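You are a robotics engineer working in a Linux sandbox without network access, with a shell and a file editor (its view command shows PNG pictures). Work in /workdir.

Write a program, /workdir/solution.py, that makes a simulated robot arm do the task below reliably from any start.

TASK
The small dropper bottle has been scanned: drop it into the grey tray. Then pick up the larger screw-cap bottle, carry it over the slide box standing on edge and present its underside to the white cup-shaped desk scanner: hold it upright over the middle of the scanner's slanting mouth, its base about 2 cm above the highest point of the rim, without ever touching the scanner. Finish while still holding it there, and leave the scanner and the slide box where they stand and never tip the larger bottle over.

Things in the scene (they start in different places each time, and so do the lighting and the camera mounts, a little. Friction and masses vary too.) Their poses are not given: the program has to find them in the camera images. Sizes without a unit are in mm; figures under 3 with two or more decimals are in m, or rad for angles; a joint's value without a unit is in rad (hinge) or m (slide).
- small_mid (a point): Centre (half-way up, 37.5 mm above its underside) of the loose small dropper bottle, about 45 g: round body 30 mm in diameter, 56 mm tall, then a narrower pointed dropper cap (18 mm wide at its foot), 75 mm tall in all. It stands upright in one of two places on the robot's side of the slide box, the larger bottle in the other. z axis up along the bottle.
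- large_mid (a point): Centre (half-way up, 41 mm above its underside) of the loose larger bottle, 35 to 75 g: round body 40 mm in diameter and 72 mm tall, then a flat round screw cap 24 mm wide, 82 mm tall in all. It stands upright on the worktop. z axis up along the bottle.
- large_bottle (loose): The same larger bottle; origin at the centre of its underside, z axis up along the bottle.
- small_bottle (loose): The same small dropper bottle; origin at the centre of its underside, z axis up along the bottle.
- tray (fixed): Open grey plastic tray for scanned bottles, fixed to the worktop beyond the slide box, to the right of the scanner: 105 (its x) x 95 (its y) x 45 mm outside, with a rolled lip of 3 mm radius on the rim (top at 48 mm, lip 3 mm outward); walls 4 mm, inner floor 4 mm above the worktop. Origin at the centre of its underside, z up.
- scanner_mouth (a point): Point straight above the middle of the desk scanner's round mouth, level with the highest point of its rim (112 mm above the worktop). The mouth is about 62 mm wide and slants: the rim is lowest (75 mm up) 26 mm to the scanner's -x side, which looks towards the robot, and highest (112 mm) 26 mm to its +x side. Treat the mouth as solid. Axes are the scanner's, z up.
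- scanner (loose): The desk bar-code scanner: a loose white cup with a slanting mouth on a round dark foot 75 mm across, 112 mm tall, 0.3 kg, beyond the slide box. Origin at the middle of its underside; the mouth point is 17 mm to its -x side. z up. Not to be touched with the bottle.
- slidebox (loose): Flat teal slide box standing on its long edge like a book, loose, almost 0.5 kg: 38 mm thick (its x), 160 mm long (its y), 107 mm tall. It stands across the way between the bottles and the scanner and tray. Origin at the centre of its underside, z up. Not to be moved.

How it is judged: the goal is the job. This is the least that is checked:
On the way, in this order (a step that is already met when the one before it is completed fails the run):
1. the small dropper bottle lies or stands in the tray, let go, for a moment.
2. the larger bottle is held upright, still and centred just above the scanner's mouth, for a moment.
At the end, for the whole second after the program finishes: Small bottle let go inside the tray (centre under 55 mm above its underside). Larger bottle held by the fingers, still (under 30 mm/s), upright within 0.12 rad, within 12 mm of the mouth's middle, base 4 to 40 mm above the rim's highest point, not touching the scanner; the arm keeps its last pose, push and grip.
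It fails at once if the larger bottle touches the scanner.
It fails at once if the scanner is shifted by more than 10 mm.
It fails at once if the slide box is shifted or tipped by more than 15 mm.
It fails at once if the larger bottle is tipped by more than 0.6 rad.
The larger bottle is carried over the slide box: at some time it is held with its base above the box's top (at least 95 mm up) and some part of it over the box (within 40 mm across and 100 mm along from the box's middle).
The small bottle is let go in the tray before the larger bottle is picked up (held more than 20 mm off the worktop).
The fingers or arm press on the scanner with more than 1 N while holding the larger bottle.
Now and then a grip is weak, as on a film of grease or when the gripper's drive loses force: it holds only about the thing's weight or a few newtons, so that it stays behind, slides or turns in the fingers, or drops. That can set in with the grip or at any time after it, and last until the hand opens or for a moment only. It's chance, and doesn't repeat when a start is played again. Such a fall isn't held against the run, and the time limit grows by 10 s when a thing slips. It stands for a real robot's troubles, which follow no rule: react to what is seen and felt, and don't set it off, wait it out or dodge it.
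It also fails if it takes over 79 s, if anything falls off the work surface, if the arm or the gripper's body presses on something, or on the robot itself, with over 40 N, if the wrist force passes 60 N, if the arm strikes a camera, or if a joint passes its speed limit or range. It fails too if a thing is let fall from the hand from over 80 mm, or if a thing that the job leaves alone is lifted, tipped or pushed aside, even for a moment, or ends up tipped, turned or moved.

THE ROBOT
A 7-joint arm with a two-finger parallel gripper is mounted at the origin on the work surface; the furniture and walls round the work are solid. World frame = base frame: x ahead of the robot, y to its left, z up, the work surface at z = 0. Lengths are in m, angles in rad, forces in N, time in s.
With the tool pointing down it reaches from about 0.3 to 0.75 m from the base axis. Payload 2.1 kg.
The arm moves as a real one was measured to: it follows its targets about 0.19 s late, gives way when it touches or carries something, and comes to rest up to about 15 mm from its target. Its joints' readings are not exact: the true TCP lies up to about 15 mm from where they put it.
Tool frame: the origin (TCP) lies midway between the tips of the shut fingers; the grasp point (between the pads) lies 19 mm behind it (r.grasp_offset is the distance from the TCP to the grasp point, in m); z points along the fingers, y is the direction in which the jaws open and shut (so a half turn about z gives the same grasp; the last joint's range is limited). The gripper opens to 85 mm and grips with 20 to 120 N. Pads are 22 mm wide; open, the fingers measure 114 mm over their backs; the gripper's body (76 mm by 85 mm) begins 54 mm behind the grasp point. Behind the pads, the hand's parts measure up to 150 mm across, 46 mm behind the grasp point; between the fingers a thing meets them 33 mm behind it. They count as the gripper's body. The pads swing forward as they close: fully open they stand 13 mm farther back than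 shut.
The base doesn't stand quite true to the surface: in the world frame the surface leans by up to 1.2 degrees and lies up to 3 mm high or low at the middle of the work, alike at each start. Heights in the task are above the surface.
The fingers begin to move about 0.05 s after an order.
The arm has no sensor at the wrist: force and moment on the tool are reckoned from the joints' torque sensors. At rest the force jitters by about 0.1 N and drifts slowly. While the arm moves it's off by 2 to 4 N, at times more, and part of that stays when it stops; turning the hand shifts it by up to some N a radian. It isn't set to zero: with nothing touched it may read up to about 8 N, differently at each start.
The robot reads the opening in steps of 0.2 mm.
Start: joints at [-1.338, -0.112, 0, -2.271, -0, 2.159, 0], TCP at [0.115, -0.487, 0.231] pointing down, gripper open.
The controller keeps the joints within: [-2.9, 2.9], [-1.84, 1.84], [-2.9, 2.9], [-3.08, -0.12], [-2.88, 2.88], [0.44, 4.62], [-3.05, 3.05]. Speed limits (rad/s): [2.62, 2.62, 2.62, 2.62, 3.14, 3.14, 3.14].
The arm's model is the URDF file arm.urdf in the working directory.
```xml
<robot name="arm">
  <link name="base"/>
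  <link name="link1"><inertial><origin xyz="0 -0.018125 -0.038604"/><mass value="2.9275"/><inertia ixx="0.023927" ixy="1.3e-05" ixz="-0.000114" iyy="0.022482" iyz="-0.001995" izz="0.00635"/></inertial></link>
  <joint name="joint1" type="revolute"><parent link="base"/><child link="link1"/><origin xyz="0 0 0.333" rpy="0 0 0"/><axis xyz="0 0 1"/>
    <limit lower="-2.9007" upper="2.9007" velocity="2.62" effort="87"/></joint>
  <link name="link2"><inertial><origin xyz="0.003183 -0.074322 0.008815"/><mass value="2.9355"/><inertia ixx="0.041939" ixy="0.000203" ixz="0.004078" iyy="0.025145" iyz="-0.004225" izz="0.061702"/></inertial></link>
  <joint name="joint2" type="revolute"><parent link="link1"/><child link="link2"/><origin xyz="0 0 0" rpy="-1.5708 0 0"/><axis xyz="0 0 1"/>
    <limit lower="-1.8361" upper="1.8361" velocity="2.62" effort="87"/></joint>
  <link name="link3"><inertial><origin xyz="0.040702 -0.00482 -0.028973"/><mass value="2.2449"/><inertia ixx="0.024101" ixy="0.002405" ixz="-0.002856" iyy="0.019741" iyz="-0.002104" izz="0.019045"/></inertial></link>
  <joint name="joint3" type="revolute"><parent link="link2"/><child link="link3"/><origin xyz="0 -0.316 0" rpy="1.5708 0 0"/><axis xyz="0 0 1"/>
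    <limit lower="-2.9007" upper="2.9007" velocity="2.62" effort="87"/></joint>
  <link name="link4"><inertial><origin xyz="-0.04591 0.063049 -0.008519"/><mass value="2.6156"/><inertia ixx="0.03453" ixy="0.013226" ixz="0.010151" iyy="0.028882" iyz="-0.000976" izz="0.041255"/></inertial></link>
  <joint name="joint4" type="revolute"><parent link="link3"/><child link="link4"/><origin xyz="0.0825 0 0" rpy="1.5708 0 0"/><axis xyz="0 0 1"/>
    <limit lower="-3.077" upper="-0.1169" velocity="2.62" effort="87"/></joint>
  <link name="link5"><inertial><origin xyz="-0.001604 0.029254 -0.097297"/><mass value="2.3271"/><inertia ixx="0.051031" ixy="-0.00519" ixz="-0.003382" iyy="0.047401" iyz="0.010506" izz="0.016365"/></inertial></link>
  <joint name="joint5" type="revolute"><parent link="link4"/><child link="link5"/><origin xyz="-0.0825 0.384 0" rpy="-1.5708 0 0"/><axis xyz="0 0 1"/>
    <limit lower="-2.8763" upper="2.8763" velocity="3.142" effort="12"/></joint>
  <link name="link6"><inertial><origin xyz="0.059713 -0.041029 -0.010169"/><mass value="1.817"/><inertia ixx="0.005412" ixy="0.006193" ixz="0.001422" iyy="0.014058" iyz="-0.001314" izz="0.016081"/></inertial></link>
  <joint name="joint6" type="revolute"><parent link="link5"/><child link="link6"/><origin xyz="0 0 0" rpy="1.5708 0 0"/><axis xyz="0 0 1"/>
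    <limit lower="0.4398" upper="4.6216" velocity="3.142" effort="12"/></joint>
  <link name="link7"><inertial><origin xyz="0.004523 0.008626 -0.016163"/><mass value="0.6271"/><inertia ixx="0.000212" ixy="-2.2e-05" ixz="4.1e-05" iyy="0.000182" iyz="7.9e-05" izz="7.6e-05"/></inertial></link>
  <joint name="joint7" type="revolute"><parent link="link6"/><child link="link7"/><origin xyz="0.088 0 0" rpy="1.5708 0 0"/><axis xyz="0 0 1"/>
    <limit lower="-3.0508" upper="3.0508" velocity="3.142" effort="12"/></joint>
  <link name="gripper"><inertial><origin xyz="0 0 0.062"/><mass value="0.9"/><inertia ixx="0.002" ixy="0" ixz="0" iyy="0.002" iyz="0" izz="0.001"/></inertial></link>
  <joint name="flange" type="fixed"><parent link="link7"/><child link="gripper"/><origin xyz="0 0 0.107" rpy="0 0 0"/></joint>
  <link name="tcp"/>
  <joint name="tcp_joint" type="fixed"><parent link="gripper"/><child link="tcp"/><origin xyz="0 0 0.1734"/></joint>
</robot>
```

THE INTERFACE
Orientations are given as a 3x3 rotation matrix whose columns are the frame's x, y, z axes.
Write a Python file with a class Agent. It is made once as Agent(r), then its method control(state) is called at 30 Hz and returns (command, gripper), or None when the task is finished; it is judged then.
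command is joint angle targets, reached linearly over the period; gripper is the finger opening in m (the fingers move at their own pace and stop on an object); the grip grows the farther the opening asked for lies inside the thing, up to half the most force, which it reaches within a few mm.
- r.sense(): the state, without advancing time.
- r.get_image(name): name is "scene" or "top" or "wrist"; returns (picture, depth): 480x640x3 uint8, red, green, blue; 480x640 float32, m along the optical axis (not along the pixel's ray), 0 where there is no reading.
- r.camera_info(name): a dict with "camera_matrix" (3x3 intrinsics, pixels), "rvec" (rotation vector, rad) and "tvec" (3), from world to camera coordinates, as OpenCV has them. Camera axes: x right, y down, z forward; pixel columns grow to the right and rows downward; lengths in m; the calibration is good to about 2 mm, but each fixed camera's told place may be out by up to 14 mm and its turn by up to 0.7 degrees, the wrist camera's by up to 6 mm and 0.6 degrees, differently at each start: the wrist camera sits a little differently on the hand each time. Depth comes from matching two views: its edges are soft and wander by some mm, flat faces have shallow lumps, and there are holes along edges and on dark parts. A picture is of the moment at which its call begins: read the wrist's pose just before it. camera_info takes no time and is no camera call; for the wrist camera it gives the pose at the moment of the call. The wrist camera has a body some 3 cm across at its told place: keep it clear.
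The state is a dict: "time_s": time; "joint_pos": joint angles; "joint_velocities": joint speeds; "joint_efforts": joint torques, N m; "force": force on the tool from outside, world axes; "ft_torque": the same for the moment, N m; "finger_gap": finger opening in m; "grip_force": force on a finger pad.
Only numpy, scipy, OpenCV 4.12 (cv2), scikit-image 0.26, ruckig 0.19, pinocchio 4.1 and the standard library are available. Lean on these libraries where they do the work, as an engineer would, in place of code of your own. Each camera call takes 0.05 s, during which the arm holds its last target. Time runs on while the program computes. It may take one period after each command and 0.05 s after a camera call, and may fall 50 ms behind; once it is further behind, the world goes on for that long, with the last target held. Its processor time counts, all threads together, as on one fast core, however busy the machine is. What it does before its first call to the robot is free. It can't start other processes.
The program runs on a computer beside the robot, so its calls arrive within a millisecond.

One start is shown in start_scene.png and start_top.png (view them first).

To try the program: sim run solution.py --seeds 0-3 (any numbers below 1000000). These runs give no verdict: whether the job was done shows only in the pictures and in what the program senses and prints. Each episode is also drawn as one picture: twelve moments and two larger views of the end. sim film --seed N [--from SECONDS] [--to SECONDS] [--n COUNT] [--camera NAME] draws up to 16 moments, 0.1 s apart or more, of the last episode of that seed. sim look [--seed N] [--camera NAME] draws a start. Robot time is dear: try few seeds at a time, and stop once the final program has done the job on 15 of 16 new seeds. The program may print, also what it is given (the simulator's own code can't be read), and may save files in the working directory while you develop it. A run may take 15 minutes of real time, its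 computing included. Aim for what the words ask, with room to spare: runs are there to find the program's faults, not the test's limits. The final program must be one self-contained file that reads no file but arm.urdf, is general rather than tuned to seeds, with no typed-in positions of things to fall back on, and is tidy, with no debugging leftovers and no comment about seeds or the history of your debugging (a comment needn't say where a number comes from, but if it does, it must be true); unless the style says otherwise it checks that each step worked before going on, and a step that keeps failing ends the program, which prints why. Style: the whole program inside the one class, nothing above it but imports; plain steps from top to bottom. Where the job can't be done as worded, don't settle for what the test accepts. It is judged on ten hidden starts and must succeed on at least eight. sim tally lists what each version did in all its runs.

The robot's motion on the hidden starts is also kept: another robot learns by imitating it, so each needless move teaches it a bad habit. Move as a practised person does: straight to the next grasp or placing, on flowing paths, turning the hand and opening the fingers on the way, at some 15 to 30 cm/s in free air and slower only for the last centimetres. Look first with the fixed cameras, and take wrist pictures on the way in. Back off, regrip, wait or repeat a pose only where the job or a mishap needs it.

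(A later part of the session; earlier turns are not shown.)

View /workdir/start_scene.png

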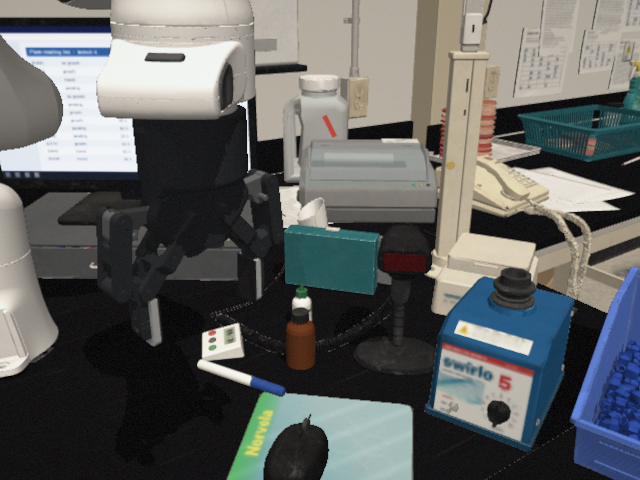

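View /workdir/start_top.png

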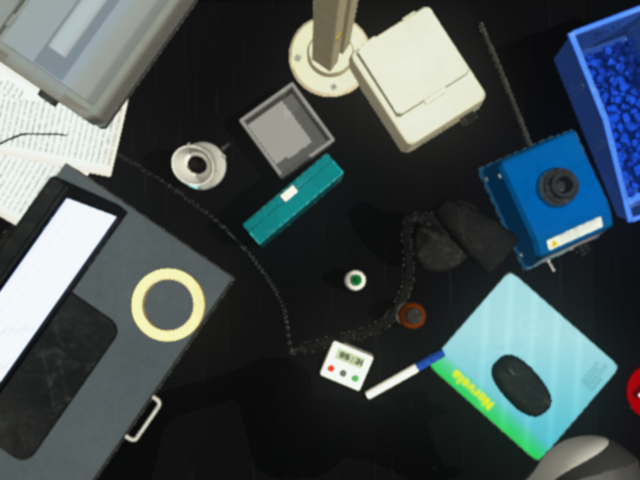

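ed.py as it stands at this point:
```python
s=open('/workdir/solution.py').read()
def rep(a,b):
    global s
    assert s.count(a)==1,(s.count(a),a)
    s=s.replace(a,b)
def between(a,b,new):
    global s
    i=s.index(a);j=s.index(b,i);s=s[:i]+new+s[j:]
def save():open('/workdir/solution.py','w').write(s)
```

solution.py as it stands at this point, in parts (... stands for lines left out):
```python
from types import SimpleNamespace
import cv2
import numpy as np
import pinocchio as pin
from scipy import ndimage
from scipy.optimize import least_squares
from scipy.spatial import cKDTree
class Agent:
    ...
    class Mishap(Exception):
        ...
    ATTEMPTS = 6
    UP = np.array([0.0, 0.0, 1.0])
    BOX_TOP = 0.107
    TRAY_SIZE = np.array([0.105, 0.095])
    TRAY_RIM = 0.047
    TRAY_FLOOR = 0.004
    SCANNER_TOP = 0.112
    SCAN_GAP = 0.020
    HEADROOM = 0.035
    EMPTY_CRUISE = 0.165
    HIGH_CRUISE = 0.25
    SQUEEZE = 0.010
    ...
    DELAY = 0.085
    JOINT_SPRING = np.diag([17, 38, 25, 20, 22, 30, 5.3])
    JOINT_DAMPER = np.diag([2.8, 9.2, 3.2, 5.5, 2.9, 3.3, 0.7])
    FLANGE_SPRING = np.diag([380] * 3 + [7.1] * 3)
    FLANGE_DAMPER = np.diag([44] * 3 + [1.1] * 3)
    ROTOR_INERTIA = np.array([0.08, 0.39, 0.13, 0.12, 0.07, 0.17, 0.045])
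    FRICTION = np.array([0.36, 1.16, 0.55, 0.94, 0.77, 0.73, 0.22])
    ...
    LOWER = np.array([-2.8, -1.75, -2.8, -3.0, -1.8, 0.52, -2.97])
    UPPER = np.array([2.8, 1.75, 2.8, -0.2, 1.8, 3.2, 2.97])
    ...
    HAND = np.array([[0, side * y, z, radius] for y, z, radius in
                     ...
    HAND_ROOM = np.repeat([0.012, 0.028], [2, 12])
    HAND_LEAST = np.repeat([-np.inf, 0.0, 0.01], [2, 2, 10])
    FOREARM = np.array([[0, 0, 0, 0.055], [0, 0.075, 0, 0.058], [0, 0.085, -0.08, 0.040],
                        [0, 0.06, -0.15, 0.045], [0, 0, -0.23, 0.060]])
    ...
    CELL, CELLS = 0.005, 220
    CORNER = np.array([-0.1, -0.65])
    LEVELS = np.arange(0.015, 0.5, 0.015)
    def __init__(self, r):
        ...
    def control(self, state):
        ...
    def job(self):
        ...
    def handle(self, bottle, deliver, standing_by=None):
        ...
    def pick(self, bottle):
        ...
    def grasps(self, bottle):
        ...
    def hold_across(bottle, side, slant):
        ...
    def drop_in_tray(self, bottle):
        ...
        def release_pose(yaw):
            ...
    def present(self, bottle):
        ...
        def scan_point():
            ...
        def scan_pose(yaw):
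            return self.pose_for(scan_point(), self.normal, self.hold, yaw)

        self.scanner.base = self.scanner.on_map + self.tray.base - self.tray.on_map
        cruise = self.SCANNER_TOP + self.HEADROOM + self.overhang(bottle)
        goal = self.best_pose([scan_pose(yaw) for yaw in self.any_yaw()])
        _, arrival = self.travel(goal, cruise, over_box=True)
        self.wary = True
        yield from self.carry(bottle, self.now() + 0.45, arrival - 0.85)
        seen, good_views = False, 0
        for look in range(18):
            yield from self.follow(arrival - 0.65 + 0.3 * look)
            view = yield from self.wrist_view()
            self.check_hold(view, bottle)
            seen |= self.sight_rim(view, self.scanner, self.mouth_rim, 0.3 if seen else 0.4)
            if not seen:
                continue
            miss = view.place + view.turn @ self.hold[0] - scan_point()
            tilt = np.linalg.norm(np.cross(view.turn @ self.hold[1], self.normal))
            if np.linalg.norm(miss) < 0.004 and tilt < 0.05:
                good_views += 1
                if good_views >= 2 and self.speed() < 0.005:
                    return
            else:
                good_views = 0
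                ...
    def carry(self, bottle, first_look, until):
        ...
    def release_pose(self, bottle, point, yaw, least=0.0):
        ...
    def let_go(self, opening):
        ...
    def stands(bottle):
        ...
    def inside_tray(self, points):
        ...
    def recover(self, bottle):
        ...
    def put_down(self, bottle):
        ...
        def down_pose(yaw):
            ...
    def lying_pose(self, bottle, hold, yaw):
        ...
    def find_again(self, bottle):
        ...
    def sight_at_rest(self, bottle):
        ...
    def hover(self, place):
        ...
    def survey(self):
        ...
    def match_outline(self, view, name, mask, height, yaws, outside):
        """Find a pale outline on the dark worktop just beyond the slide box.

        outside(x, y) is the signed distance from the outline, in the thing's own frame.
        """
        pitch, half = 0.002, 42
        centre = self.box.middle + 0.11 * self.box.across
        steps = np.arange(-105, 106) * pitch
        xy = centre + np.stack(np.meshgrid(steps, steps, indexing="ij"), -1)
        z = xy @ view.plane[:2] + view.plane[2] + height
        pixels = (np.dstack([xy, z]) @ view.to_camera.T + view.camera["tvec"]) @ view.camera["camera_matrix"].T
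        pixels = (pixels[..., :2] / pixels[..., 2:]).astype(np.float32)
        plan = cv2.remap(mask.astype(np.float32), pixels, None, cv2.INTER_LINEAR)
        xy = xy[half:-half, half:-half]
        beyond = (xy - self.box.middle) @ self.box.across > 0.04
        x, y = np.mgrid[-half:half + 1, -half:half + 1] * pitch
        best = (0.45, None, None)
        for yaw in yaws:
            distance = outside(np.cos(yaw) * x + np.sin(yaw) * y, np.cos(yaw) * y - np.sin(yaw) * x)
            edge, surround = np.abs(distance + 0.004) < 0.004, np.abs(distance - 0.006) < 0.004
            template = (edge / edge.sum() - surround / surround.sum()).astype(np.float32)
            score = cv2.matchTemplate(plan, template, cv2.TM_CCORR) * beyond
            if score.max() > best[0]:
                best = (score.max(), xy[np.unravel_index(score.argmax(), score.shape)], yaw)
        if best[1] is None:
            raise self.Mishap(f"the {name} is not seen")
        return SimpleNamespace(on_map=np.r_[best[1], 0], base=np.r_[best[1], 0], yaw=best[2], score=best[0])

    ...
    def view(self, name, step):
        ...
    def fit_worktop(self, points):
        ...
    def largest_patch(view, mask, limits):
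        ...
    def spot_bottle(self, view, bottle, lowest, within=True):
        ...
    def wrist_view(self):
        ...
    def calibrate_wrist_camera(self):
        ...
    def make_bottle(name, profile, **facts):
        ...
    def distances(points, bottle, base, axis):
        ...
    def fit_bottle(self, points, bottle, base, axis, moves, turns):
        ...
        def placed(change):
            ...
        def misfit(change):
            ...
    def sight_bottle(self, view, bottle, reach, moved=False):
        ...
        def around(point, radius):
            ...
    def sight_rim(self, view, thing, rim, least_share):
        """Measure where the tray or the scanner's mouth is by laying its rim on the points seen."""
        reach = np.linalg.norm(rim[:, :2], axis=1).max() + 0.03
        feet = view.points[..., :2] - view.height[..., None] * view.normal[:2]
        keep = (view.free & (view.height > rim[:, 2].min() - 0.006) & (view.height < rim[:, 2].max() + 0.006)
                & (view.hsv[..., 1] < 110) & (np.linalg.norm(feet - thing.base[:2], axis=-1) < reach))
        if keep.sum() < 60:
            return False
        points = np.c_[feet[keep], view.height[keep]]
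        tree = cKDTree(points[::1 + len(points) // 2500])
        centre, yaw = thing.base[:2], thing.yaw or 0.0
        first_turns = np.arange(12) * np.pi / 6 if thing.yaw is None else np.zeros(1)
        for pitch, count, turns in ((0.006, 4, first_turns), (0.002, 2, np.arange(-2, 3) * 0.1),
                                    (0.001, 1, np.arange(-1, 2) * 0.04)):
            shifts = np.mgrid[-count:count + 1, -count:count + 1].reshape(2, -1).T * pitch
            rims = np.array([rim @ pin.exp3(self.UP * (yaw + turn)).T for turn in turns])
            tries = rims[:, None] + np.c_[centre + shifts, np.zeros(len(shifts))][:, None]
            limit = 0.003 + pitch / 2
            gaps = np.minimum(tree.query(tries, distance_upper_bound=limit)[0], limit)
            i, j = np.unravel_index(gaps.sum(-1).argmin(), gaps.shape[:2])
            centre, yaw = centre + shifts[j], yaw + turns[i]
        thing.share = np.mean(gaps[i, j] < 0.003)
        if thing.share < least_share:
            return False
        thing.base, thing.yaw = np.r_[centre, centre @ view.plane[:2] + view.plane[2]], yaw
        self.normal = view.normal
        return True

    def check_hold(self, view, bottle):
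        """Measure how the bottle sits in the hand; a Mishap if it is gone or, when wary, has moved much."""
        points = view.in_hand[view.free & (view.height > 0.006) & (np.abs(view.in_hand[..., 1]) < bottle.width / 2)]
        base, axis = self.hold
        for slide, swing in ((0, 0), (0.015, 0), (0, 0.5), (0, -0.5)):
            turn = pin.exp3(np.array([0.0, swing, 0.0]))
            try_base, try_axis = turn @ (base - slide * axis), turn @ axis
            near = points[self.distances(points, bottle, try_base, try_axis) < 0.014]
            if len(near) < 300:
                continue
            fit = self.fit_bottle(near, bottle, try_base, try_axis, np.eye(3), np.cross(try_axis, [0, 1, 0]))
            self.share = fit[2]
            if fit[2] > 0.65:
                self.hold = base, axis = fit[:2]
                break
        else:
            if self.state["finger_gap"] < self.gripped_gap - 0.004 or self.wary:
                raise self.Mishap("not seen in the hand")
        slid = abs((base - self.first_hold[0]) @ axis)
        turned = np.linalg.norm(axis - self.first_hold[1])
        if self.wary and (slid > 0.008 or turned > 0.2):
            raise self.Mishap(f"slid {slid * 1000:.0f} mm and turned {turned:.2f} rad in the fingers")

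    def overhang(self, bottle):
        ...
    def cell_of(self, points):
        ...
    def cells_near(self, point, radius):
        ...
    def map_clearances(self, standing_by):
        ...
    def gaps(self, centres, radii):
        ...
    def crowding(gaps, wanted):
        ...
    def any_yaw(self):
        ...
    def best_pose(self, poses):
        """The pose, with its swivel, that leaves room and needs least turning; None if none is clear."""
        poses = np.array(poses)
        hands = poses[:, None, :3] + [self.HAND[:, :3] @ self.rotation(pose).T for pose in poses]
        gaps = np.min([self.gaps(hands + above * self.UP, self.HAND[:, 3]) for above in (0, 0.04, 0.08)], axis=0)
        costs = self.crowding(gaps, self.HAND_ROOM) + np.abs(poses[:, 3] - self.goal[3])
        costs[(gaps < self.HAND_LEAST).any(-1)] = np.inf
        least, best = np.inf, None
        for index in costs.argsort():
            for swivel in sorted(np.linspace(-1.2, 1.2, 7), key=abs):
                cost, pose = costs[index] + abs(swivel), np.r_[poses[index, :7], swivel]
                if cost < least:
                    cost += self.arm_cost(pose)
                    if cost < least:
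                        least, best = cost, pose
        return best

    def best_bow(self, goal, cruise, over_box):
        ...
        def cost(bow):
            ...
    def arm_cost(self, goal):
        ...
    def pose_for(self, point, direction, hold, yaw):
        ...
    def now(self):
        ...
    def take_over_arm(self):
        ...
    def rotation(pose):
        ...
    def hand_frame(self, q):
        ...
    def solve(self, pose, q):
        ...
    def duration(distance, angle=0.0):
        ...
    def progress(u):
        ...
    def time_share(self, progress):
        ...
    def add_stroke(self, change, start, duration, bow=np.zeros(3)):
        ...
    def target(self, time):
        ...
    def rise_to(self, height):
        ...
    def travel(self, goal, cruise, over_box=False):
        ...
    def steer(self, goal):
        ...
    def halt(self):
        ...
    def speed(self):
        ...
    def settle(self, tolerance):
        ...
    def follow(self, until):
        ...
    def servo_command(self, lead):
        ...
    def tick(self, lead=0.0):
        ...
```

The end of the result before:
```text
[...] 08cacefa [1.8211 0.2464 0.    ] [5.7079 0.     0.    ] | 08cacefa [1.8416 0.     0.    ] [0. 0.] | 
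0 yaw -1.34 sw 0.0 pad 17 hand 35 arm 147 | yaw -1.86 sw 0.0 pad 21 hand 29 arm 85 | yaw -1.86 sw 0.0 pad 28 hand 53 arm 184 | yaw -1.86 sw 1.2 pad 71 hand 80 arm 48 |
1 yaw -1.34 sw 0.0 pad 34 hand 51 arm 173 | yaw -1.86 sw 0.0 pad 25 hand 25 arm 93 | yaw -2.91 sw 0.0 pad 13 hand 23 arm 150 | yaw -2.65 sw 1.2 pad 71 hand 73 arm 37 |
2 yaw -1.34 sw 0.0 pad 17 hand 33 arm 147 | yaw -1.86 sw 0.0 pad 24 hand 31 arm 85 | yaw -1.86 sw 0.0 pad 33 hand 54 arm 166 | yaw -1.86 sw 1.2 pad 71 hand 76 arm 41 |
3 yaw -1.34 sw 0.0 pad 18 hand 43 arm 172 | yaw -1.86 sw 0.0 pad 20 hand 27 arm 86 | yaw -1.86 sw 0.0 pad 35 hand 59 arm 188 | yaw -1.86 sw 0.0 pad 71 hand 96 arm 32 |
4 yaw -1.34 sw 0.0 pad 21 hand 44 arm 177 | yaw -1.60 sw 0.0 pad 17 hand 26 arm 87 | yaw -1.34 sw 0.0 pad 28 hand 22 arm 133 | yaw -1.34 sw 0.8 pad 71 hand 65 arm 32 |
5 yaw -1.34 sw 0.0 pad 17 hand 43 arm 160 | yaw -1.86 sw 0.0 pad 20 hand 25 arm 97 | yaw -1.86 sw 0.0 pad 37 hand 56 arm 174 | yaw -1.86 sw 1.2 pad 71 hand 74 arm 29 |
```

```bash
cd /workdir; cat > e11.py <<'E'
from ed import rep,between,save
rep("            self.share = fit[2]\n","")
rep("""        thing.share = np.mean(gaps[i, j] < 0.003)
        if thing.share < least_share:""","""        if np.mean(gaps[i, j] < 0.003) < least_share:""")
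rep(", yaw=best[2], score=best[0])",", yaw=best[2])")
rep("+ np.abs(poses[:, 3] - self.goal[3])","+ 1.5 * np.abs(poses[:, 3] - self.goal[3])")
rep("""self.speed() < 0.005:
""","""self.speed() < 0.005:
                    print(f"Done: the bottle's base is {(self.SCAN_GAP + miss[2]) * 1000:.0f} mm above the rim, "
                          f"{np.hypot(*miss[:2]) * 1000:.0f} mm off the middle and tilted by {tilt:.2f} rad.")
""")
save()
E
python e11.py; cat solution.py
```

```text
from types import SimpleNamespace

import cv2
import numpy as np
import pinocchio as pin
from scipy import ndimage
from scipy.optimize import least_squares
from scipy.spatial import cKDTree


class Agent:
    """Drops the dropper bottle in the tray, then holds the larger bottle over the scanner.

    The top camera gives a rough map. Wrist pictures taken on the way in give each target
    in the arm's own frame, which cancels the errors of that camera and of the joint readings.

    A pose is [x, y, z, yaw, lean (rotation vector, hand frame), swivel]: x, y, z is the grasp
    point and swivel is joint 3, which swings the elbow. A motion is a sum of overlapping
    minimum-jerk strokes, so corners are rounded and corrections blend in without a stop.
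    A hold is a bottle's (base, axis) in the hand frame, whose origin is the grasp point.
    """

    class Mishap(Exception):
        """A step did not work."""

    ATTEMPTS = 6
    UP = np.array([0.0, 0.0, 1.0])

    BOX_TOP = 0.107
    TRAY_SIZE = np.array([0.105, 0.095])
    TRAY_RIM = 0.047
    TRAY_FLOOR = 0.004
    SCANNER_TOP = 0.112
    SCAN_GAP = 0.020
    HEADROOM = 0.035
    EMPTY_CRUISE = 0.165
    HIGH_CRUISE = 0.25
    SQUEEZE = 0.010

    # The arm's servo, fitted to its measured response: a delay, then springs and dampers at
    # the joints and at the flange, working against the links' inertia and dry friction.
    DELAY = 0.085
    JOINT_SPRING = np.diag([17, 38, 25, 20, 22, 30, 5.3])
    JOINT_DAMPER = np.diag([2.8, 9.2, 3.2, 5.5, 2.9, 3.3, 0.7])
    FLANGE_SPRING = np.diag([380] * 3 + [7.1] * 3)
    FLANGE_DAMPER = np.diag([44] * 3 + [1.1] * 3)
    ROTOR_INERTIA = np.array([0.08, 0.39, 0.13, 0.12, 0.07, 0.17, 0.045])
    FRICTION = np.array([0.36, 1.16, 0.55, 0.94, 0.77, 0.73, 0.22])

    # Joints 5 and 6 are kept short of their stops, away from the stretched wrist's singularity.
    LOWER = np.array([-2.8, -1.75, -2.8, -3.0, -1.8, 0.52, -2.97])
    UPPER = np.array([2.8, 1.75, 2.8, -0.2, 1.8, 3.2, 2.97])

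    # Spheres (x, y, z, radius) that cover the hand (pads first), in its frame, and the forearm, in link 5's.
    HAND = np.array([[0, side * y, z, radius] for y, z, radius in
                     [(0.034, 0.002, 0.012), (0.042, -0.028, 0.016), (0.052, -0.055, 0.020), (0.044, -0.080, 0.022)]
                     for side in (-1, 1)]
                    + [[0, 0, -0.095, 0.044], [0, 0, -0.135, 0.044], [-0.065, -0.011, -0.125, 0.025],
                       [0.035, 0.035, -0.190, 0.042], [0, 0, -0.200, 0.050], [0, 0, -0.270, 0.055]])
    HAND_ROOM = np.repeat([0.012, 0.028], [2, 12])
    HAND_LEAST = np.repeat([-np.inf, 0.0, 0.01], [2, 2, 10])
    FOREARM = np.array([[0, 0, 0, 0.055], [0, 0.075, 0, 0.058], [0, 0.085, -0.08, 0.040],
                        [0, 0.06, -0.15, 0.045], [0, 0, -0.23, 0.060]])

    # The map's cells: CELLS x CELLS squares of side CELL, starting at CORNER.
    CELL, CELLS = 0.005, 220
    CORNER = np.array([-0.1, -0.65])
    LEVELS = np.arange(0.015, 0.5, 0.015)

    def __init__(self, r):
        self.r = r
        self.model = pin.buildModelFromUrdf("arm.urdf")
        self.data = self.model.createData()
        self.tcp, self.flange = self.model.getFrameId("tcp"), self.model.getFrameId("gripper")

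        # The hand leans on the larger bottle: over the scanner that keeps the forearm off the monitor.
        self.small = self.make_bottle(
            "dropper bottle", width=0.030, height=0.075, grasp=0.047, lean=0.0,
            colour=((58, 90, 35), (82, 255, 255)), patch=(1e-4, 7e-4),
            profile=[(0, 0), (14.5, 0), (14.5, 44), (13, 49), (8, 53), (8, 64), (4, 66), (2, 75), (0, 75)])
        self.large = self.make_bottle(
            "larger bottle", width=0.040, height=0.082, grasp=0.057, lean=0.15,
            colour=((7, 110, 30), (20, 255, 255)), patch=(3e-4, 45e-4),
            profile=[(0, 0), (19.5, 0), (19.5, 56), (17.5, 62), (11, 66), (11.5, 82), (0, 82)])
        turn = np.linspace(0, 2 * np.pi, 36, endpoint=False)
        self.mouth_rim = np.c_[0.026 * np.cos(turn), 0.030 * np.sin(turn), 0.0925 + 0.018 * np.cos(turn)]
        ray = np.c_[np.cos(turn), np.sin(turn)]
        self.tray_rim = np.c_[ray / np.abs(ray).max(1, keepdims=True) * self.TRAY_SIZE / 2,
                              np.full(len(turn), self.TRAY_RIM)]

        self.mount_error = np.zeros(3)
        self.map_offset = np.zeros(3)
        self.normal = self.UP
        self.hold = None
        self.wary = False
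        self.backed_off = -1.0
        self.strokes = []
        self.trim = np.zeros(7)
        self.steps = self.job()

    def control(self, state):
        self.state = state
        try:
            return next(self.steps, None)
        except self.Mishap as why:
            print(f"Stopped: {why}")
            return None

    # ------------------------------------------------------------------ the job

    def job(self):
        self.take_over_arm()
        self.survey()
        self.calibrate_wrist_camera()
        yield from self.handle(self.small, self.drop_in_tray, standing_by=self.large)
        yield from self.handle(self.large, self.present)

    def handle(self, bottle, deliver, standing_by=None):
        """Pick the bottle and deliver it, starting afresh after a mishap."""
        self.map_clearances(standing_by)
        for attempt in range(self.ATTEMPTS):
            try:
                if attempt:
                    yield from self.recover(bottle)
                    if bottle is self.small and self.inside_tray(bottle.base + bottle.axis * bottle.height / 2):
                        return
                yield from self.pick(bottle)
                yield from deliver(bottle)
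                return
            except self.Mishap as why:
                print(f"{self.now():.1f} s, {bottle.name}: {why}")
                self.halt()
        raise self.Mishap(f"the {bottle.name} was not delivered in {self.ATTEMPTS} attempts")

    def pick(self, bottle):
        """Reach down over the bottle, steering by wrist pictures, and grip it."""
        stood = self.stands(bottle)
        cruise = self.EMPTY_CRUISE if stood else self.HIGH_CRUISE
        for hold, yaws in self.grasps(bottle):
            goal = self.best_pose([self.pose_for(bottle.base, bottle.axis, hold, yaw) for yaw in yaws])
            if goal is not None:
                break
        start, arrival = self.travel(goal, cruise)
        yield from self.follow(max(start, arrival - 0.9))
        self.opening = bottle.width + 0.034
        seen = False
        for moment in (arrival - 0.55, arrival - 0.2, arrival + 0.2):
            yield from self.follow(moment)
            view = yield from self.wrist_view()
            if self.sight_bottle(view, bottle, reach=0.075) and self.stands(bottle) == stood:
                seen = True
                self.steer(self.pose_for(bottle.base, bottle.axis, hold, goal[3]))
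        if not seen:
            raise self.Mishap("not seen under the hand")
        yield from self.settle(0.003)

        self.opening = self.SQUEEZE
        deadline = self.now() + 0.7
        while self.state["grip_force"] < 30 and self.now() < deadline:
            yield from self.tick()
        yield from self.follow(self.now() + 0.08)
        self.gripped_gap = self.state["finger_gap"]
        if abs(self.gripped_gap - bottle.width) > 0.005 or self.state["grip_force"] < 15:
            raise self.Mishap("no firm grip")
        place, turn = self.hand_frame(self.state["joint_pos"])
        self.hold = self.first_hold = ((bottle.base - place) @ turn, bottle.axis @ turn)

    def grasps(self, bottle):
        """The holds to aim for, best first, each with the yaws of the hand that give it."""
        if self.stands(bottle):
            axis = -np.array([np.sin(bottle.lean), 0, np.cos(bottle.lean)])
            yield (-bottle.grasp * axis, axis), self.any_yaw()
            return
        # A fallen bottle is gripped across; the larger one at a slant if possible, to be stood up.
        nearer = 1 if bottle.axis @ self.rotation(self.goal)[:, 0] > 0 else -1
        slanted = [(1, 0.8), (1, 0.6)] if bottle is self.large else []
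        for side, slant in slanted + [(side, slant) for slant in (0, -0.35, 0.35) for side in (nearer, -nearer)]:
            yaw = np.arctan2(side * bottle.axis[1], side * bottle.axis[0])
            yield self.hold_across(bottle, side, slant), yaw + 2 * np.pi * np.arange(-1, 2)

    @staticmethod
    def hold_across(bottle, side, slant):
        axis = np.array([side * np.cos(slant), 0, -np.sin(slant)])
        down = np.array([side * np.sin(slant), 0, np.cos(slant)])
        along = bottle.height * (0.6 if slant > 0.5 else 0.4)
        return down * (0.024 - bottle.width / 2) - along * axis, axis

    def drop_in_tray(self, bottle):
        """Carry the bottle over the slide box, let it go low in the tray and see that it is there."""
        def release_pose(yaw):
            return self.release_pose(bottle, self.tray.base + self.normal * (self.TRAY_FLOOR + 0.014), yaw, 0.042)

        for thing in (self.tray, self.large):
            thing.base = thing.on_map + self.map_offset
        cruise = self.BOX_TOP + self.HEADROOM + self.overhang(bottle)
        goal = self.best_pose([release_pose(yaw) for yaw in self.any_yaw()])
        start, arrival = self.travel(goal, cruise)

        # Once well under way, going on is quicker and safer than turning back with a weak grip.
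        self.wary = self.stands(bottle)
        yield from self.carry(bottle, self.now() + 0.45, start + 0.5)
        self.wary = False
        seen = False
        for moment in (arrival - 0.6, arrival - 0.25, arrival + 0.1):
            yield from self.follow(moment)
            view = yield from self.wrist_view()
            self.check_hold(view, bottle)
            if self.sight_rim(view, self.tray, self.tray_rim, 0.45):
                seen = True
                self.map_offset = self.tray.base - self.tray.on_map
                self.steer(release_pose(goal[3]))
        if not seen:
            raise self.Mishap("the tray is not seen under the hand")
        yield from self.settle(0.006)

        yield from self.let_go(bottle.width + 0.016)
        self.rise_to(self.EMPTY_CRUISE)
        yield from self.follow(self.now() + 0.5)
        view = yield from self.wrist_view()
        white = view.free & (view.hsv[..., 1] < 70) & (view.height > 0.016) & (view.height < 0.06)
        if view.area[white & self.inside_tray(view.points)].sum() < 2e-4:
            raise self.Mishap("not seen in the tray")

    def present(self, bottle):
        """Carry the bottle over the slide box and hold it above the middle of the scanner's mouth."""
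        def scan_point():
            return self.scanner.base + self.normal * (self.SCANNER_TOP + self.SCAN_GAP)

        def scan_pose(yaw):
            return self.pose_for(scan_point(), self.normal, self.hold, yaw)

        self.scanner.base = self.scanner.on_map + self.tray.base - self.tray.on_map
        cruise = self.SCANNER_TOP + self.HEADROOM + self.overhang(bottle)
        goal = self.best_pose([scan_pose(yaw) for yaw in self.any_yaw()])
        _, arrival = self.travel(goal, cruise, over_box=True)
        self.wary = True
        yield from self.carry(bottle, self.now() + 0.45, arrival - 0.85)
        seen, good_views = False, 0
        for look in range(18):
            yield from self.follow(arrival - 0.65 + 0.3 * look)
            view = yield from self.wrist_view()
            self.check_hold(view, bottle)
            seen |= self.sight_rim(view, self.scanner, self.mouth_rim, 0.3 if seen else 0.4)
            if not seen:
                continue
            miss = view.place + view.turn @ self.hold[0] - scan_point()
            tilt = np.linalg.norm(np.cross(view.turn @ self.hold[1], self.normal))
            if np.linalg.norm(miss) < 0.004 and tilt < 0.05:
                good_views += 1
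                if good_views >= 2 and self.speed() < 0.005:
                    print(f"Done: the bottle's base is {(self.SCAN_GAP + miss[2]) * 1000:.0f} mm above the rim, "
                          f"{np.hypot(*miss[:2]) * 1000:.0f} mm off the middle and tilted by {tilt:.2f} rad.")
                    return
            else:
                good_views = 0
                self.steer(scan_pose(goal[3]))
        raise self.Mishap("could not be centred over the scanner")

    def carry(self, bottle, first_look, until):
        """Follow the path, watching the bottle in the hand."""
        for moment in np.arange(first_look, until, 0.4):
            yield from self.follow(moment)
            view = yield from self.wrist_view()
            self.check_hold(view, bottle)

    def release_pose(self, bottle, point, yaw, least=0.0):
        """The hand pointing down, the bottle's middle over the point and its lowest part level with it."""
        middle = self.hold[0] + self.hold[1] * bottle.height / 2
        return self.pose_for(point, self.normal, (np.r_[middle[:2], max(self.overhang(bottle), least)], -self.UP), yaw)

    def let_go(self, opening):
        self.hold, self.opening = None, opening
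        deadline = self.now() + 0.6
        while self.state["finger_gap"] < opening - 0.005 and self.now() < deadline:
            yield from self.tick()

    @staticmethod
    def stands(bottle):
        return bottle.axis[2] > 0.8

    def inside_tray(self, points):
        offsets = (points - self.tray.base)[..., :2] @ pin.exp3(self.UP * self.tray.yaw)[:2, :2]
        return (np.abs(offsets) < self.TRAY_SIZE / 2 - 0.01).all(-1)

    # ------------------------------------------------------------------ after a mishap

    def recover(self, bottle):
        """Put down a bottle that is still in the hand and find it anew; stand the larger one up if it lies."""
        if self.hold is not None:
            yield from self.put_down(bottle)
        yield from self.find_again(bottle)
        for _ in range(3):
            if bottle is self.small or self.stands(bottle):
                return
            # The slanting hand needs room: work at the freer of the two places where the bottles stood.
            bottle.home = max(self.small.home, bottle.home, key=lambda home: self.gaps(home + 0.15 * self.UP, 0))
            yield from self.pick(bottle)
            yield from self.put_down(bottle)
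            yield from self.find_again(bottle)
        if not self.stands(bottle):
            raise self.Mishap("could not be stood up")

    def put_down(self, bottle):
        """Set the held bottle down at its home, unless it still rests on the worktop, and let go."""
        def down_pose(yaw):
            if bottle is self.small:
                return self.release_pose(bottle, bottle.home + 0.001 * self.UP, yaw, 0.022)
            if crosswise:
                return self.lying_pose(bottle, self.hold, yaw)
            return self.pose_for(bottle.home + 0.001 * self.UP, self.normal, self.hold, yaw)

        view = yield from self.wrist_view()
        self.check_hold(view, bottle)
< truncated lines 314-627 >
...                 (0.001, 1, np.arange(-1, 2) * 0.04)):
            shifts = np.mgrid[-count:count + 1, -count:count + 1].reshape(2, -1).T * pitch
            rims = np.array([rim @ pin.exp3(self.UP * (yaw + turn)).T for turn in turns])
            tries = rims[:, None] + np.c_[centre + shifts, np.zeros(len(shifts))][:, None]
            limit = 0.003 + pitch / 2
            gaps = np.minimum(tree.query(tries, distance_upper_bound=limit)[0], limit)
            i, j = np.unravel_index(gaps.sum(-1).argmin(), gaps.shape[:2])
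            centre, yaw = centre + shifts[j], yaw + turns[i]
        if np.mean(gaps[i, j] < 0.003) < least_share:
            return False
        thing.base, thing.yaw = np.r_[centre, centre @ view.plane[:2] + view.plane[2]], yaw
        self.normal = view.normal
        return True

    def check_hold(self, view, bottle):
        """Measure how the bottle sits in the hand; a Mishap if it is gone or, when wary, has moved much."""
        points = view.in_hand[view.free & (view.height > 0.006) & (np.abs(view.in_hand[..., 1]) < bottle.width / 2)]
        base, axis = self.hold
        for slide, swing in ((0, 0), (0.015, 0), (0, 0.5), (0, -0.5)):
            turn = pin.exp3(np.array([0.0, swing, 0.0]))
            try_base, try_axis = turn @ (base - slide * axis), turn @ axis
            near = points[self.distances(points, bottle, try_base, try_axis) < 0.014]
            if len(near) < 300:
                continue
            fit = self.fit_bottle(near, bottle, try_base, try_axis, np.eye(3), np.cross(try_axis, [0, 1, 0]))
            if fit[2] > 0.65:
                self.hold = base, axis = fit[:2]
                break
        else:
            if self.state["finger_gap"] < self.gripped_gap - 0.004 or self.wary:
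                raise self.Mishap("not seen in the hand")
        slid = abs((base - self.first_hold[0]) @ axis)
        turned = np.linalg.norm(axis - self.first_hold[1])
        if self.wary and (slid > 0.008 or turned > 0.2):
            raise self.Mishap(f"slid {slid * 1000:.0f} mm and turned {turned:.2f} rad in the fingers")

    def overhang(self, bottle):
        """How far the held bottle, or else the fingertips, reach below the grasp point."""
        base, axis = self.hold
        ends = max(base[2], base[2] + axis[2] * bottle.height)
        return max(ends + bottle.width / 2 * np.hypot(*axis[:2]), self.r.grasp_offset)

    # ------------------------------------------------------------------ planning

    def cell_of(self, points):
        cells = np.clip(np.round((points[..., :2] - self.CORNER) / self.CELL), 0, self.CELLS - 1).astype(int)
        return cells[..., 0], cells[..., 1]

    def cells_near(self, point, radius):
        x, y = np.ogrid[:self.CELLS, :self.CELLS]
        return np.hypot(x * self.CELL + self.CORNER[0] - point[0], y * self.CELL + self.CORNER[1] - point[1]) < radius

    def map_clearances(self, standing_by):
        """For each cell and level, the level distance to the nearest obstacle that is as tall."""
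        heights = self.heights.copy()
        if standing_by:
            heights[self.cells_near(standing_by.on_map, standing_by.width / 2)] = standing_by.height
        cells = [cv2.distanceTransform((heights < level - 0.007).astype(np.uint8), cv2.DIST_L2, 5)
                 for level in self.LEVELS]
        self.clearances = np.dstack(cells).clip(0, self.CELLS) * np.float32(self.CELL)

    def gaps(self, centres, radii):
        """The distance of each sphere from the nearest obstacle."""
        centres = centres - self.map_offset
        above = np.maximum(centres[..., 2:] - self.LEVELS, 0).astype(np.float32)
        return np.sqrt((self.clearances[self.cell_of(centres)] ** 2 + above ** 2).min(-1)) - radii

    @staticmethod
    def crowding(gaps, wanted):
        return ((np.maximum(wanted - gaps, 0) / 0.01) ** 2).sum(-1)

    def any_yaw(self):
        return self.goal[3] + np.radians(np.arange(-135, 136, 15))

    def best_pose(self, poses):
        """The pose, with its swivel, that leaves room and needs least turning; None if none is clear."""
        poses = np.array(poses)
        hands = poses[:, None, :3] + [self.HAND[:, :3] @ self.rotation(pose).T for pose in poses]
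        gaps = np.min([self.gaps(hands + above * self.UP, self.HAND[:, 3]) for above in (0, 0.04, 0.08)], axis=0)
        costs = self.crowding(gaps, self.HAND_ROOM) + 1.5 * np.abs(poses[:, 3] - self.goal[3])
        costs[(gaps < self.HAND_LEAST).any(-1)] = np.inf
        least, best = np.inf, None
        for index in costs.argsort():
            for swivel in sorted(np.linspace(-1.2, 1.2, 7), key=abs):
                cost, pose = costs[index] + abs(swivel), np.r_[poses[index, :7], swivel]
                if cost < least:
                    cost += self.arm_cost(pose)
                    if cost < least:
                        least, best = cost, pose
        return best

    def best_bow(self, goal, cruise, over_box):
        """How far to bend the crossing sideways to pass tall things with room, and the box near its middle."""
        share = np.linspace(0.1, 0.9, 9)[:, None]
        path = self.goal + share * (goal - self.goal)
        path[:, 2] = cruise + self.map_offset[2]
        hands = np.array([self.HAND[:, :3] @ self.rotation(pose).T for pose in path])

        def cost(bow):
            line = path[:, :3] + 4 * share * (1 - share) * bow
            from_box = np.linalg.norm(line[:, :2] - self.map_offset[:2] - self.box.middle, axis=1).min()
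            return (self.crowding(self.gaps(line[:, None] + hands, self.HAND[:, 3]), 0.04).max()
                    + over_box * (max(from_box - 0.045, 0) / 0.01) ** 2 + 20 * np.linalg.norm(bow))

        return min(np.outer(np.linspace(-0.2, 0.2, 9), np.cross(self.UP, goal[:3] - self.goal[:3])), key=cost)

    def arm_cost(self, goal):
        """How crowded the forearm gets while crossing and sinking to the goal; infinite if it cannot."""
        q, crossing, forearm = self.joints, np.linspace(self.goal, goal, 5), []
        crossing[:, 2] = max(self.goal[2], goal[2], self.EMPTY_CRUISE)
        for pose in (*crossing, goal):
            previous, (q, error) = q, self.solve(pose, q)
            if error > 0.002 or np.abs(q - previous).max() > 1.1 or (q < self.LOWER).any() or (q > self.UPPER).any():
                return np.inf
            link = self.data.oMi[5]
            forearm.append(self.FOREARM[:, :3] @ link.rotation.T + link.translation)
        gaps = self.gaps(np.array(forearm[1:]), self.FOREARM[:, 3]).min(0)
        return self.crowding(gaps, 0.035) if gaps.min() > 0 else np.inf

    def pose_for(self, point, direction, hold, yaw):
        """The pose near this yaw that puts the hold's base at the point and its axis along the direction."""
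        pose = np.r_[np.zeros(3), yaw, np.zeros(3), self.goal[7]]
        swing = pin.Quaternion.FromTwoVectors(hold[1], direction @ self.rotation(pose))
        pose[4:7] = pin.log3(swing.matrix())
        pose[:3] = point - self.rotation(pose) @ hold[0]
        return pose

    # ------------------------------------------------------------------ moving

    def now(self):
        return self.state["time_s"]

    def take_over_arm(self):
        self.joints = self.command = self.state["joint_pos"].copy()
        place, turn = self.hand_frame(self.joints)
        self.goal = np.r_[place, np.arctan2(turn[1, 0], turn[0, 0]), np.zeros(3), self.joints[2]]
        self.start_place = place
        self.opening = self.state["finger_gap"]
        self.rest_force = self.state["force"].copy()

    @staticmethod
    def rotation(pose):
        c, s = np.cos(pose[3]), np.sin(pose[3])
        return np.array([[c, s, 0], [s, -c, 0], [0, 0, -1]]) @ pin.exp3(pose[4:7])

    def hand_frame(self, q):
        pin.framesForwardKinematics(self.model, self.data, q)
        frame = self.data.oMf[self.tcp]
        return frame.translation - self.r.grasp_offset * frame.rotation[:, 2], frame.rotation.copy()

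    def solve(self, pose, q):
        """Inverse kinematics from q, with joint 3 given; returns the joints and the error left."""
        turn = self.rotation(pose)
        tip = pose[:3] + self.r.grasp_offset * turn[:, 2]
        q, free = np.r_[q[:2], pose[7], q[3:]], [0, 1, 3, 4, 5, 6]
        for _ in range(8):
            jacobian = pin.computeFrameJacobian(self.model, self.data, q, self.tcp, pin.LOCAL_WORLD_ALIGNED)[:, free]
            frame = self.data.oMf[self.tcp]
            error = np.concatenate([tip - frame.translation, pin.log3(turn @ frame.rotation.T)])
            if error @ error < 1e-9:
                break
            q[free] += np.linalg.solve(jacobian.T @ jacobian + 1e-4 * np.eye(6), jacobian.T @ error)
        return q, np.linalg.norm(error)

    @staticmethod
    def duration(distance, angle=0.0):
        return 0.45 + max(abs(distance) / 0.22, abs(angle) / 0.9)

    @staticmethod
    def progress(u):
        u = np.clip(u, 0, 1)
        return u ** 3 * (10 - 15 * u + 6 * u * u)

    def time_share(self, progress):
        """The share of a stroke's time at which it has made this much progress."""
        u = np.linspace(0, 1, 51)
        return np.interp(progress, self.progress(u), u)

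    def add_stroke(self, change, start, duration, bow=np.zeros(3)):
        self.goal = self.goal + change
        self.strokes.append((change, np.r_[bow, np.zeros(5)], start, duration))

    def target(self, time):
        pose = self.goal.copy()
        for change, bow, start, duration in self.strokes:
            done = self.progress((time - start) / duration)
            pose += (1 - done) * (4 * done * bow - change)
        return pose

    def rise_to(self, height):
        """Start rising to this height over the worktop; returns when a crossing may begin."""
        self.state = self.r.sense()
        rise = height + self.map_offset[2] - self.goal[2]
        if rise < 0.003:
            return self.now()
        self.add_stroke(np.r_[0, 0, rise, np.zeros(5)], self.now(), self.duration(rise))
        return self.now() + self.duration(rise) * self.time_share(max(1 - 0.085 / rise, 0.4))

    def travel(self, goal, cruise, over_box=False):
        """Rise, cross and sink to the goal in one flowing move; returns when the crossing starts and ends."""
        if goal is None:
            raise self.Mishap("the arm cannot get there without touching something")
        bow = self.best_bow(goal, cruise, over_box)
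        upward = np.r_[self.UP, np.zeros(5)]
        crossing = (goal - self.goal) * (1 - upward)
        distance = np.linalg.norm(crossing[:2])
        angle = max(abs(crossing[3]), 1.5 * np.linalg.norm(crossing[4:7]), abs(crossing[7]))
        start = self.rise_to(cruise if distance > 0.015 or angle > 0.3 else 0)
        duration = self.duration(distance, angle)
        self.add_stroke(crossing, start, duration, bow)
        sink = self.goal[2] - goal[2]
        overlap = min(self.duration(sink) * self.time_share(1 - 0.065 / max(sink, 0.075)), duration)
        self.add_stroke(-upward * sink, start + duration - overlap, self.duration(sink))
        return start, start + duration

    def steer(self, goal):
        """Blend a corrected goal into the move under way."""
        change = goal - self.goal
        self.add_stroke(change, self.r.sense()["time_s"], self.duration(np.linalg.norm(change[:3])))

    def halt(self):
        """Brake with the second half of a stroke."""
        pose, duration = self.target(self.now()), 0.5
        change = (pose - self.target(self.now() - 0.01)) / 0.01 * duration / 1.875
        self.goal, self.strokes, self.wary = pose - change / 2, [], False
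        self.add_stroke(change, self.now() - duration / 2, duration)

    def speed(self):
        jacobian = pin.computeFrameJacobian(self.model, self.data, self.state["joint_pos"], self.tcp)
        return np.linalg.norm(jacobian[:3] @ self.state["joint_velocities"])

    def settle(self, tolerance):
        """Follow the strokes to their end and on until the hand has caught up."""
        end = max([self.now()] + [start + duration for _, _, start, duration in self.strokes])
        yield from self.follow(end - 0.1)
        while np.linalg.norm(self.hand_frame(self.state["joint_pos"])[0] - self.goal[:3]) > tolerance:
            if self.now() > end + 2:
                raise self.Mishap("the hand does not reach its goal")
            yield from self.tick()

    def follow(self, until):
        while self.now() < until:
            yield from self.tick()

    def servo_command(self, lead):
        """Joint targets under which the soft arm keeps to the path instead of trailing it."""
        time, step = self.now() + lead, 0.04
        self.joints = q = self.solve(self.target(time), self.joints)[0]
        before, after, due = (self.solve(self.target(moment), q)[0]
                              for moment in (time - step, time + step, self.now() - self.DELAY))
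        speed, acceleration = (after - before) / (2 * step), (after - 2 * q + before) / step ** 2
        error = due - self.state["joint_pos"]
        self.trim = np.clip(self.trim + 0.06 * np.clip(error, -0.01, 0.01), -0.02, 0.02)

        inertial = pin.rnea(self.model, self.data, q, speed, acceleration).copy()
        inertial += self.ROTOR_INERTIA * acceleration - pin.computeGeneralizedGravity(self.model, self.data, q)
        jacobian = pin.computeFrameJacobian(self.model, self.data, q, self.flange, pin.LOCAL_WORLD_ALIGNED)
        damping = (self.JOINT_DAMPER + jacobian.T @ self.FLANGE_DAMPER @ jacobian) @ speed
        friction = 0.8 * self.FRICTION * np.tanh(speed / 0.02 + error / 0.004)
        stiffness = self.JOINT_SPRING + jacobian.T @ self.FLANGE_SPRING @ jacobian
        return q + np.linalg.solve(stiffness, inertial + damping + friction) + 0.4 * error + self.trim

    def tick(self, lead=0.0):
        """Send one command, then check the force on the hand and the grip."""
        self.state = self.r.sense()
        self.command = self.command + np.clip(self.servo_command(lead) - self.command, -0.08, 0.08)
        yield self.command, self.opening

        # Closing pads swing forward and press the bottle on the worktop for a moment.
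        closing = self.opening == self.SQUEEZE and self.hold is None
        self.rest_force += 0.02 * (self.state["force"] - self.rest_force)
        pressed = np.linalg.norm(self.state["force"] - self.rest_force) > 18
        if pressed and not closing and self.now() > self.backed_off + 0.7:
            self.goal, self.strokes, self.backed_off = self.target(self.now() - 0.35), [], self.now()
            raise self.Mishap("the hand met something")
        if self.hold is not None and self.state["finger_gap"] < self.SQUEEZE + 0.003:
            self.hold = None
            raise self.Mishap("lost from the hand")
        if self.wary and (self.state["grip_force"] < 10 or self.state["finger_gap"] < self.gripped_gap - 0.004):
            raise self.Mishap("the grip gave way")
```

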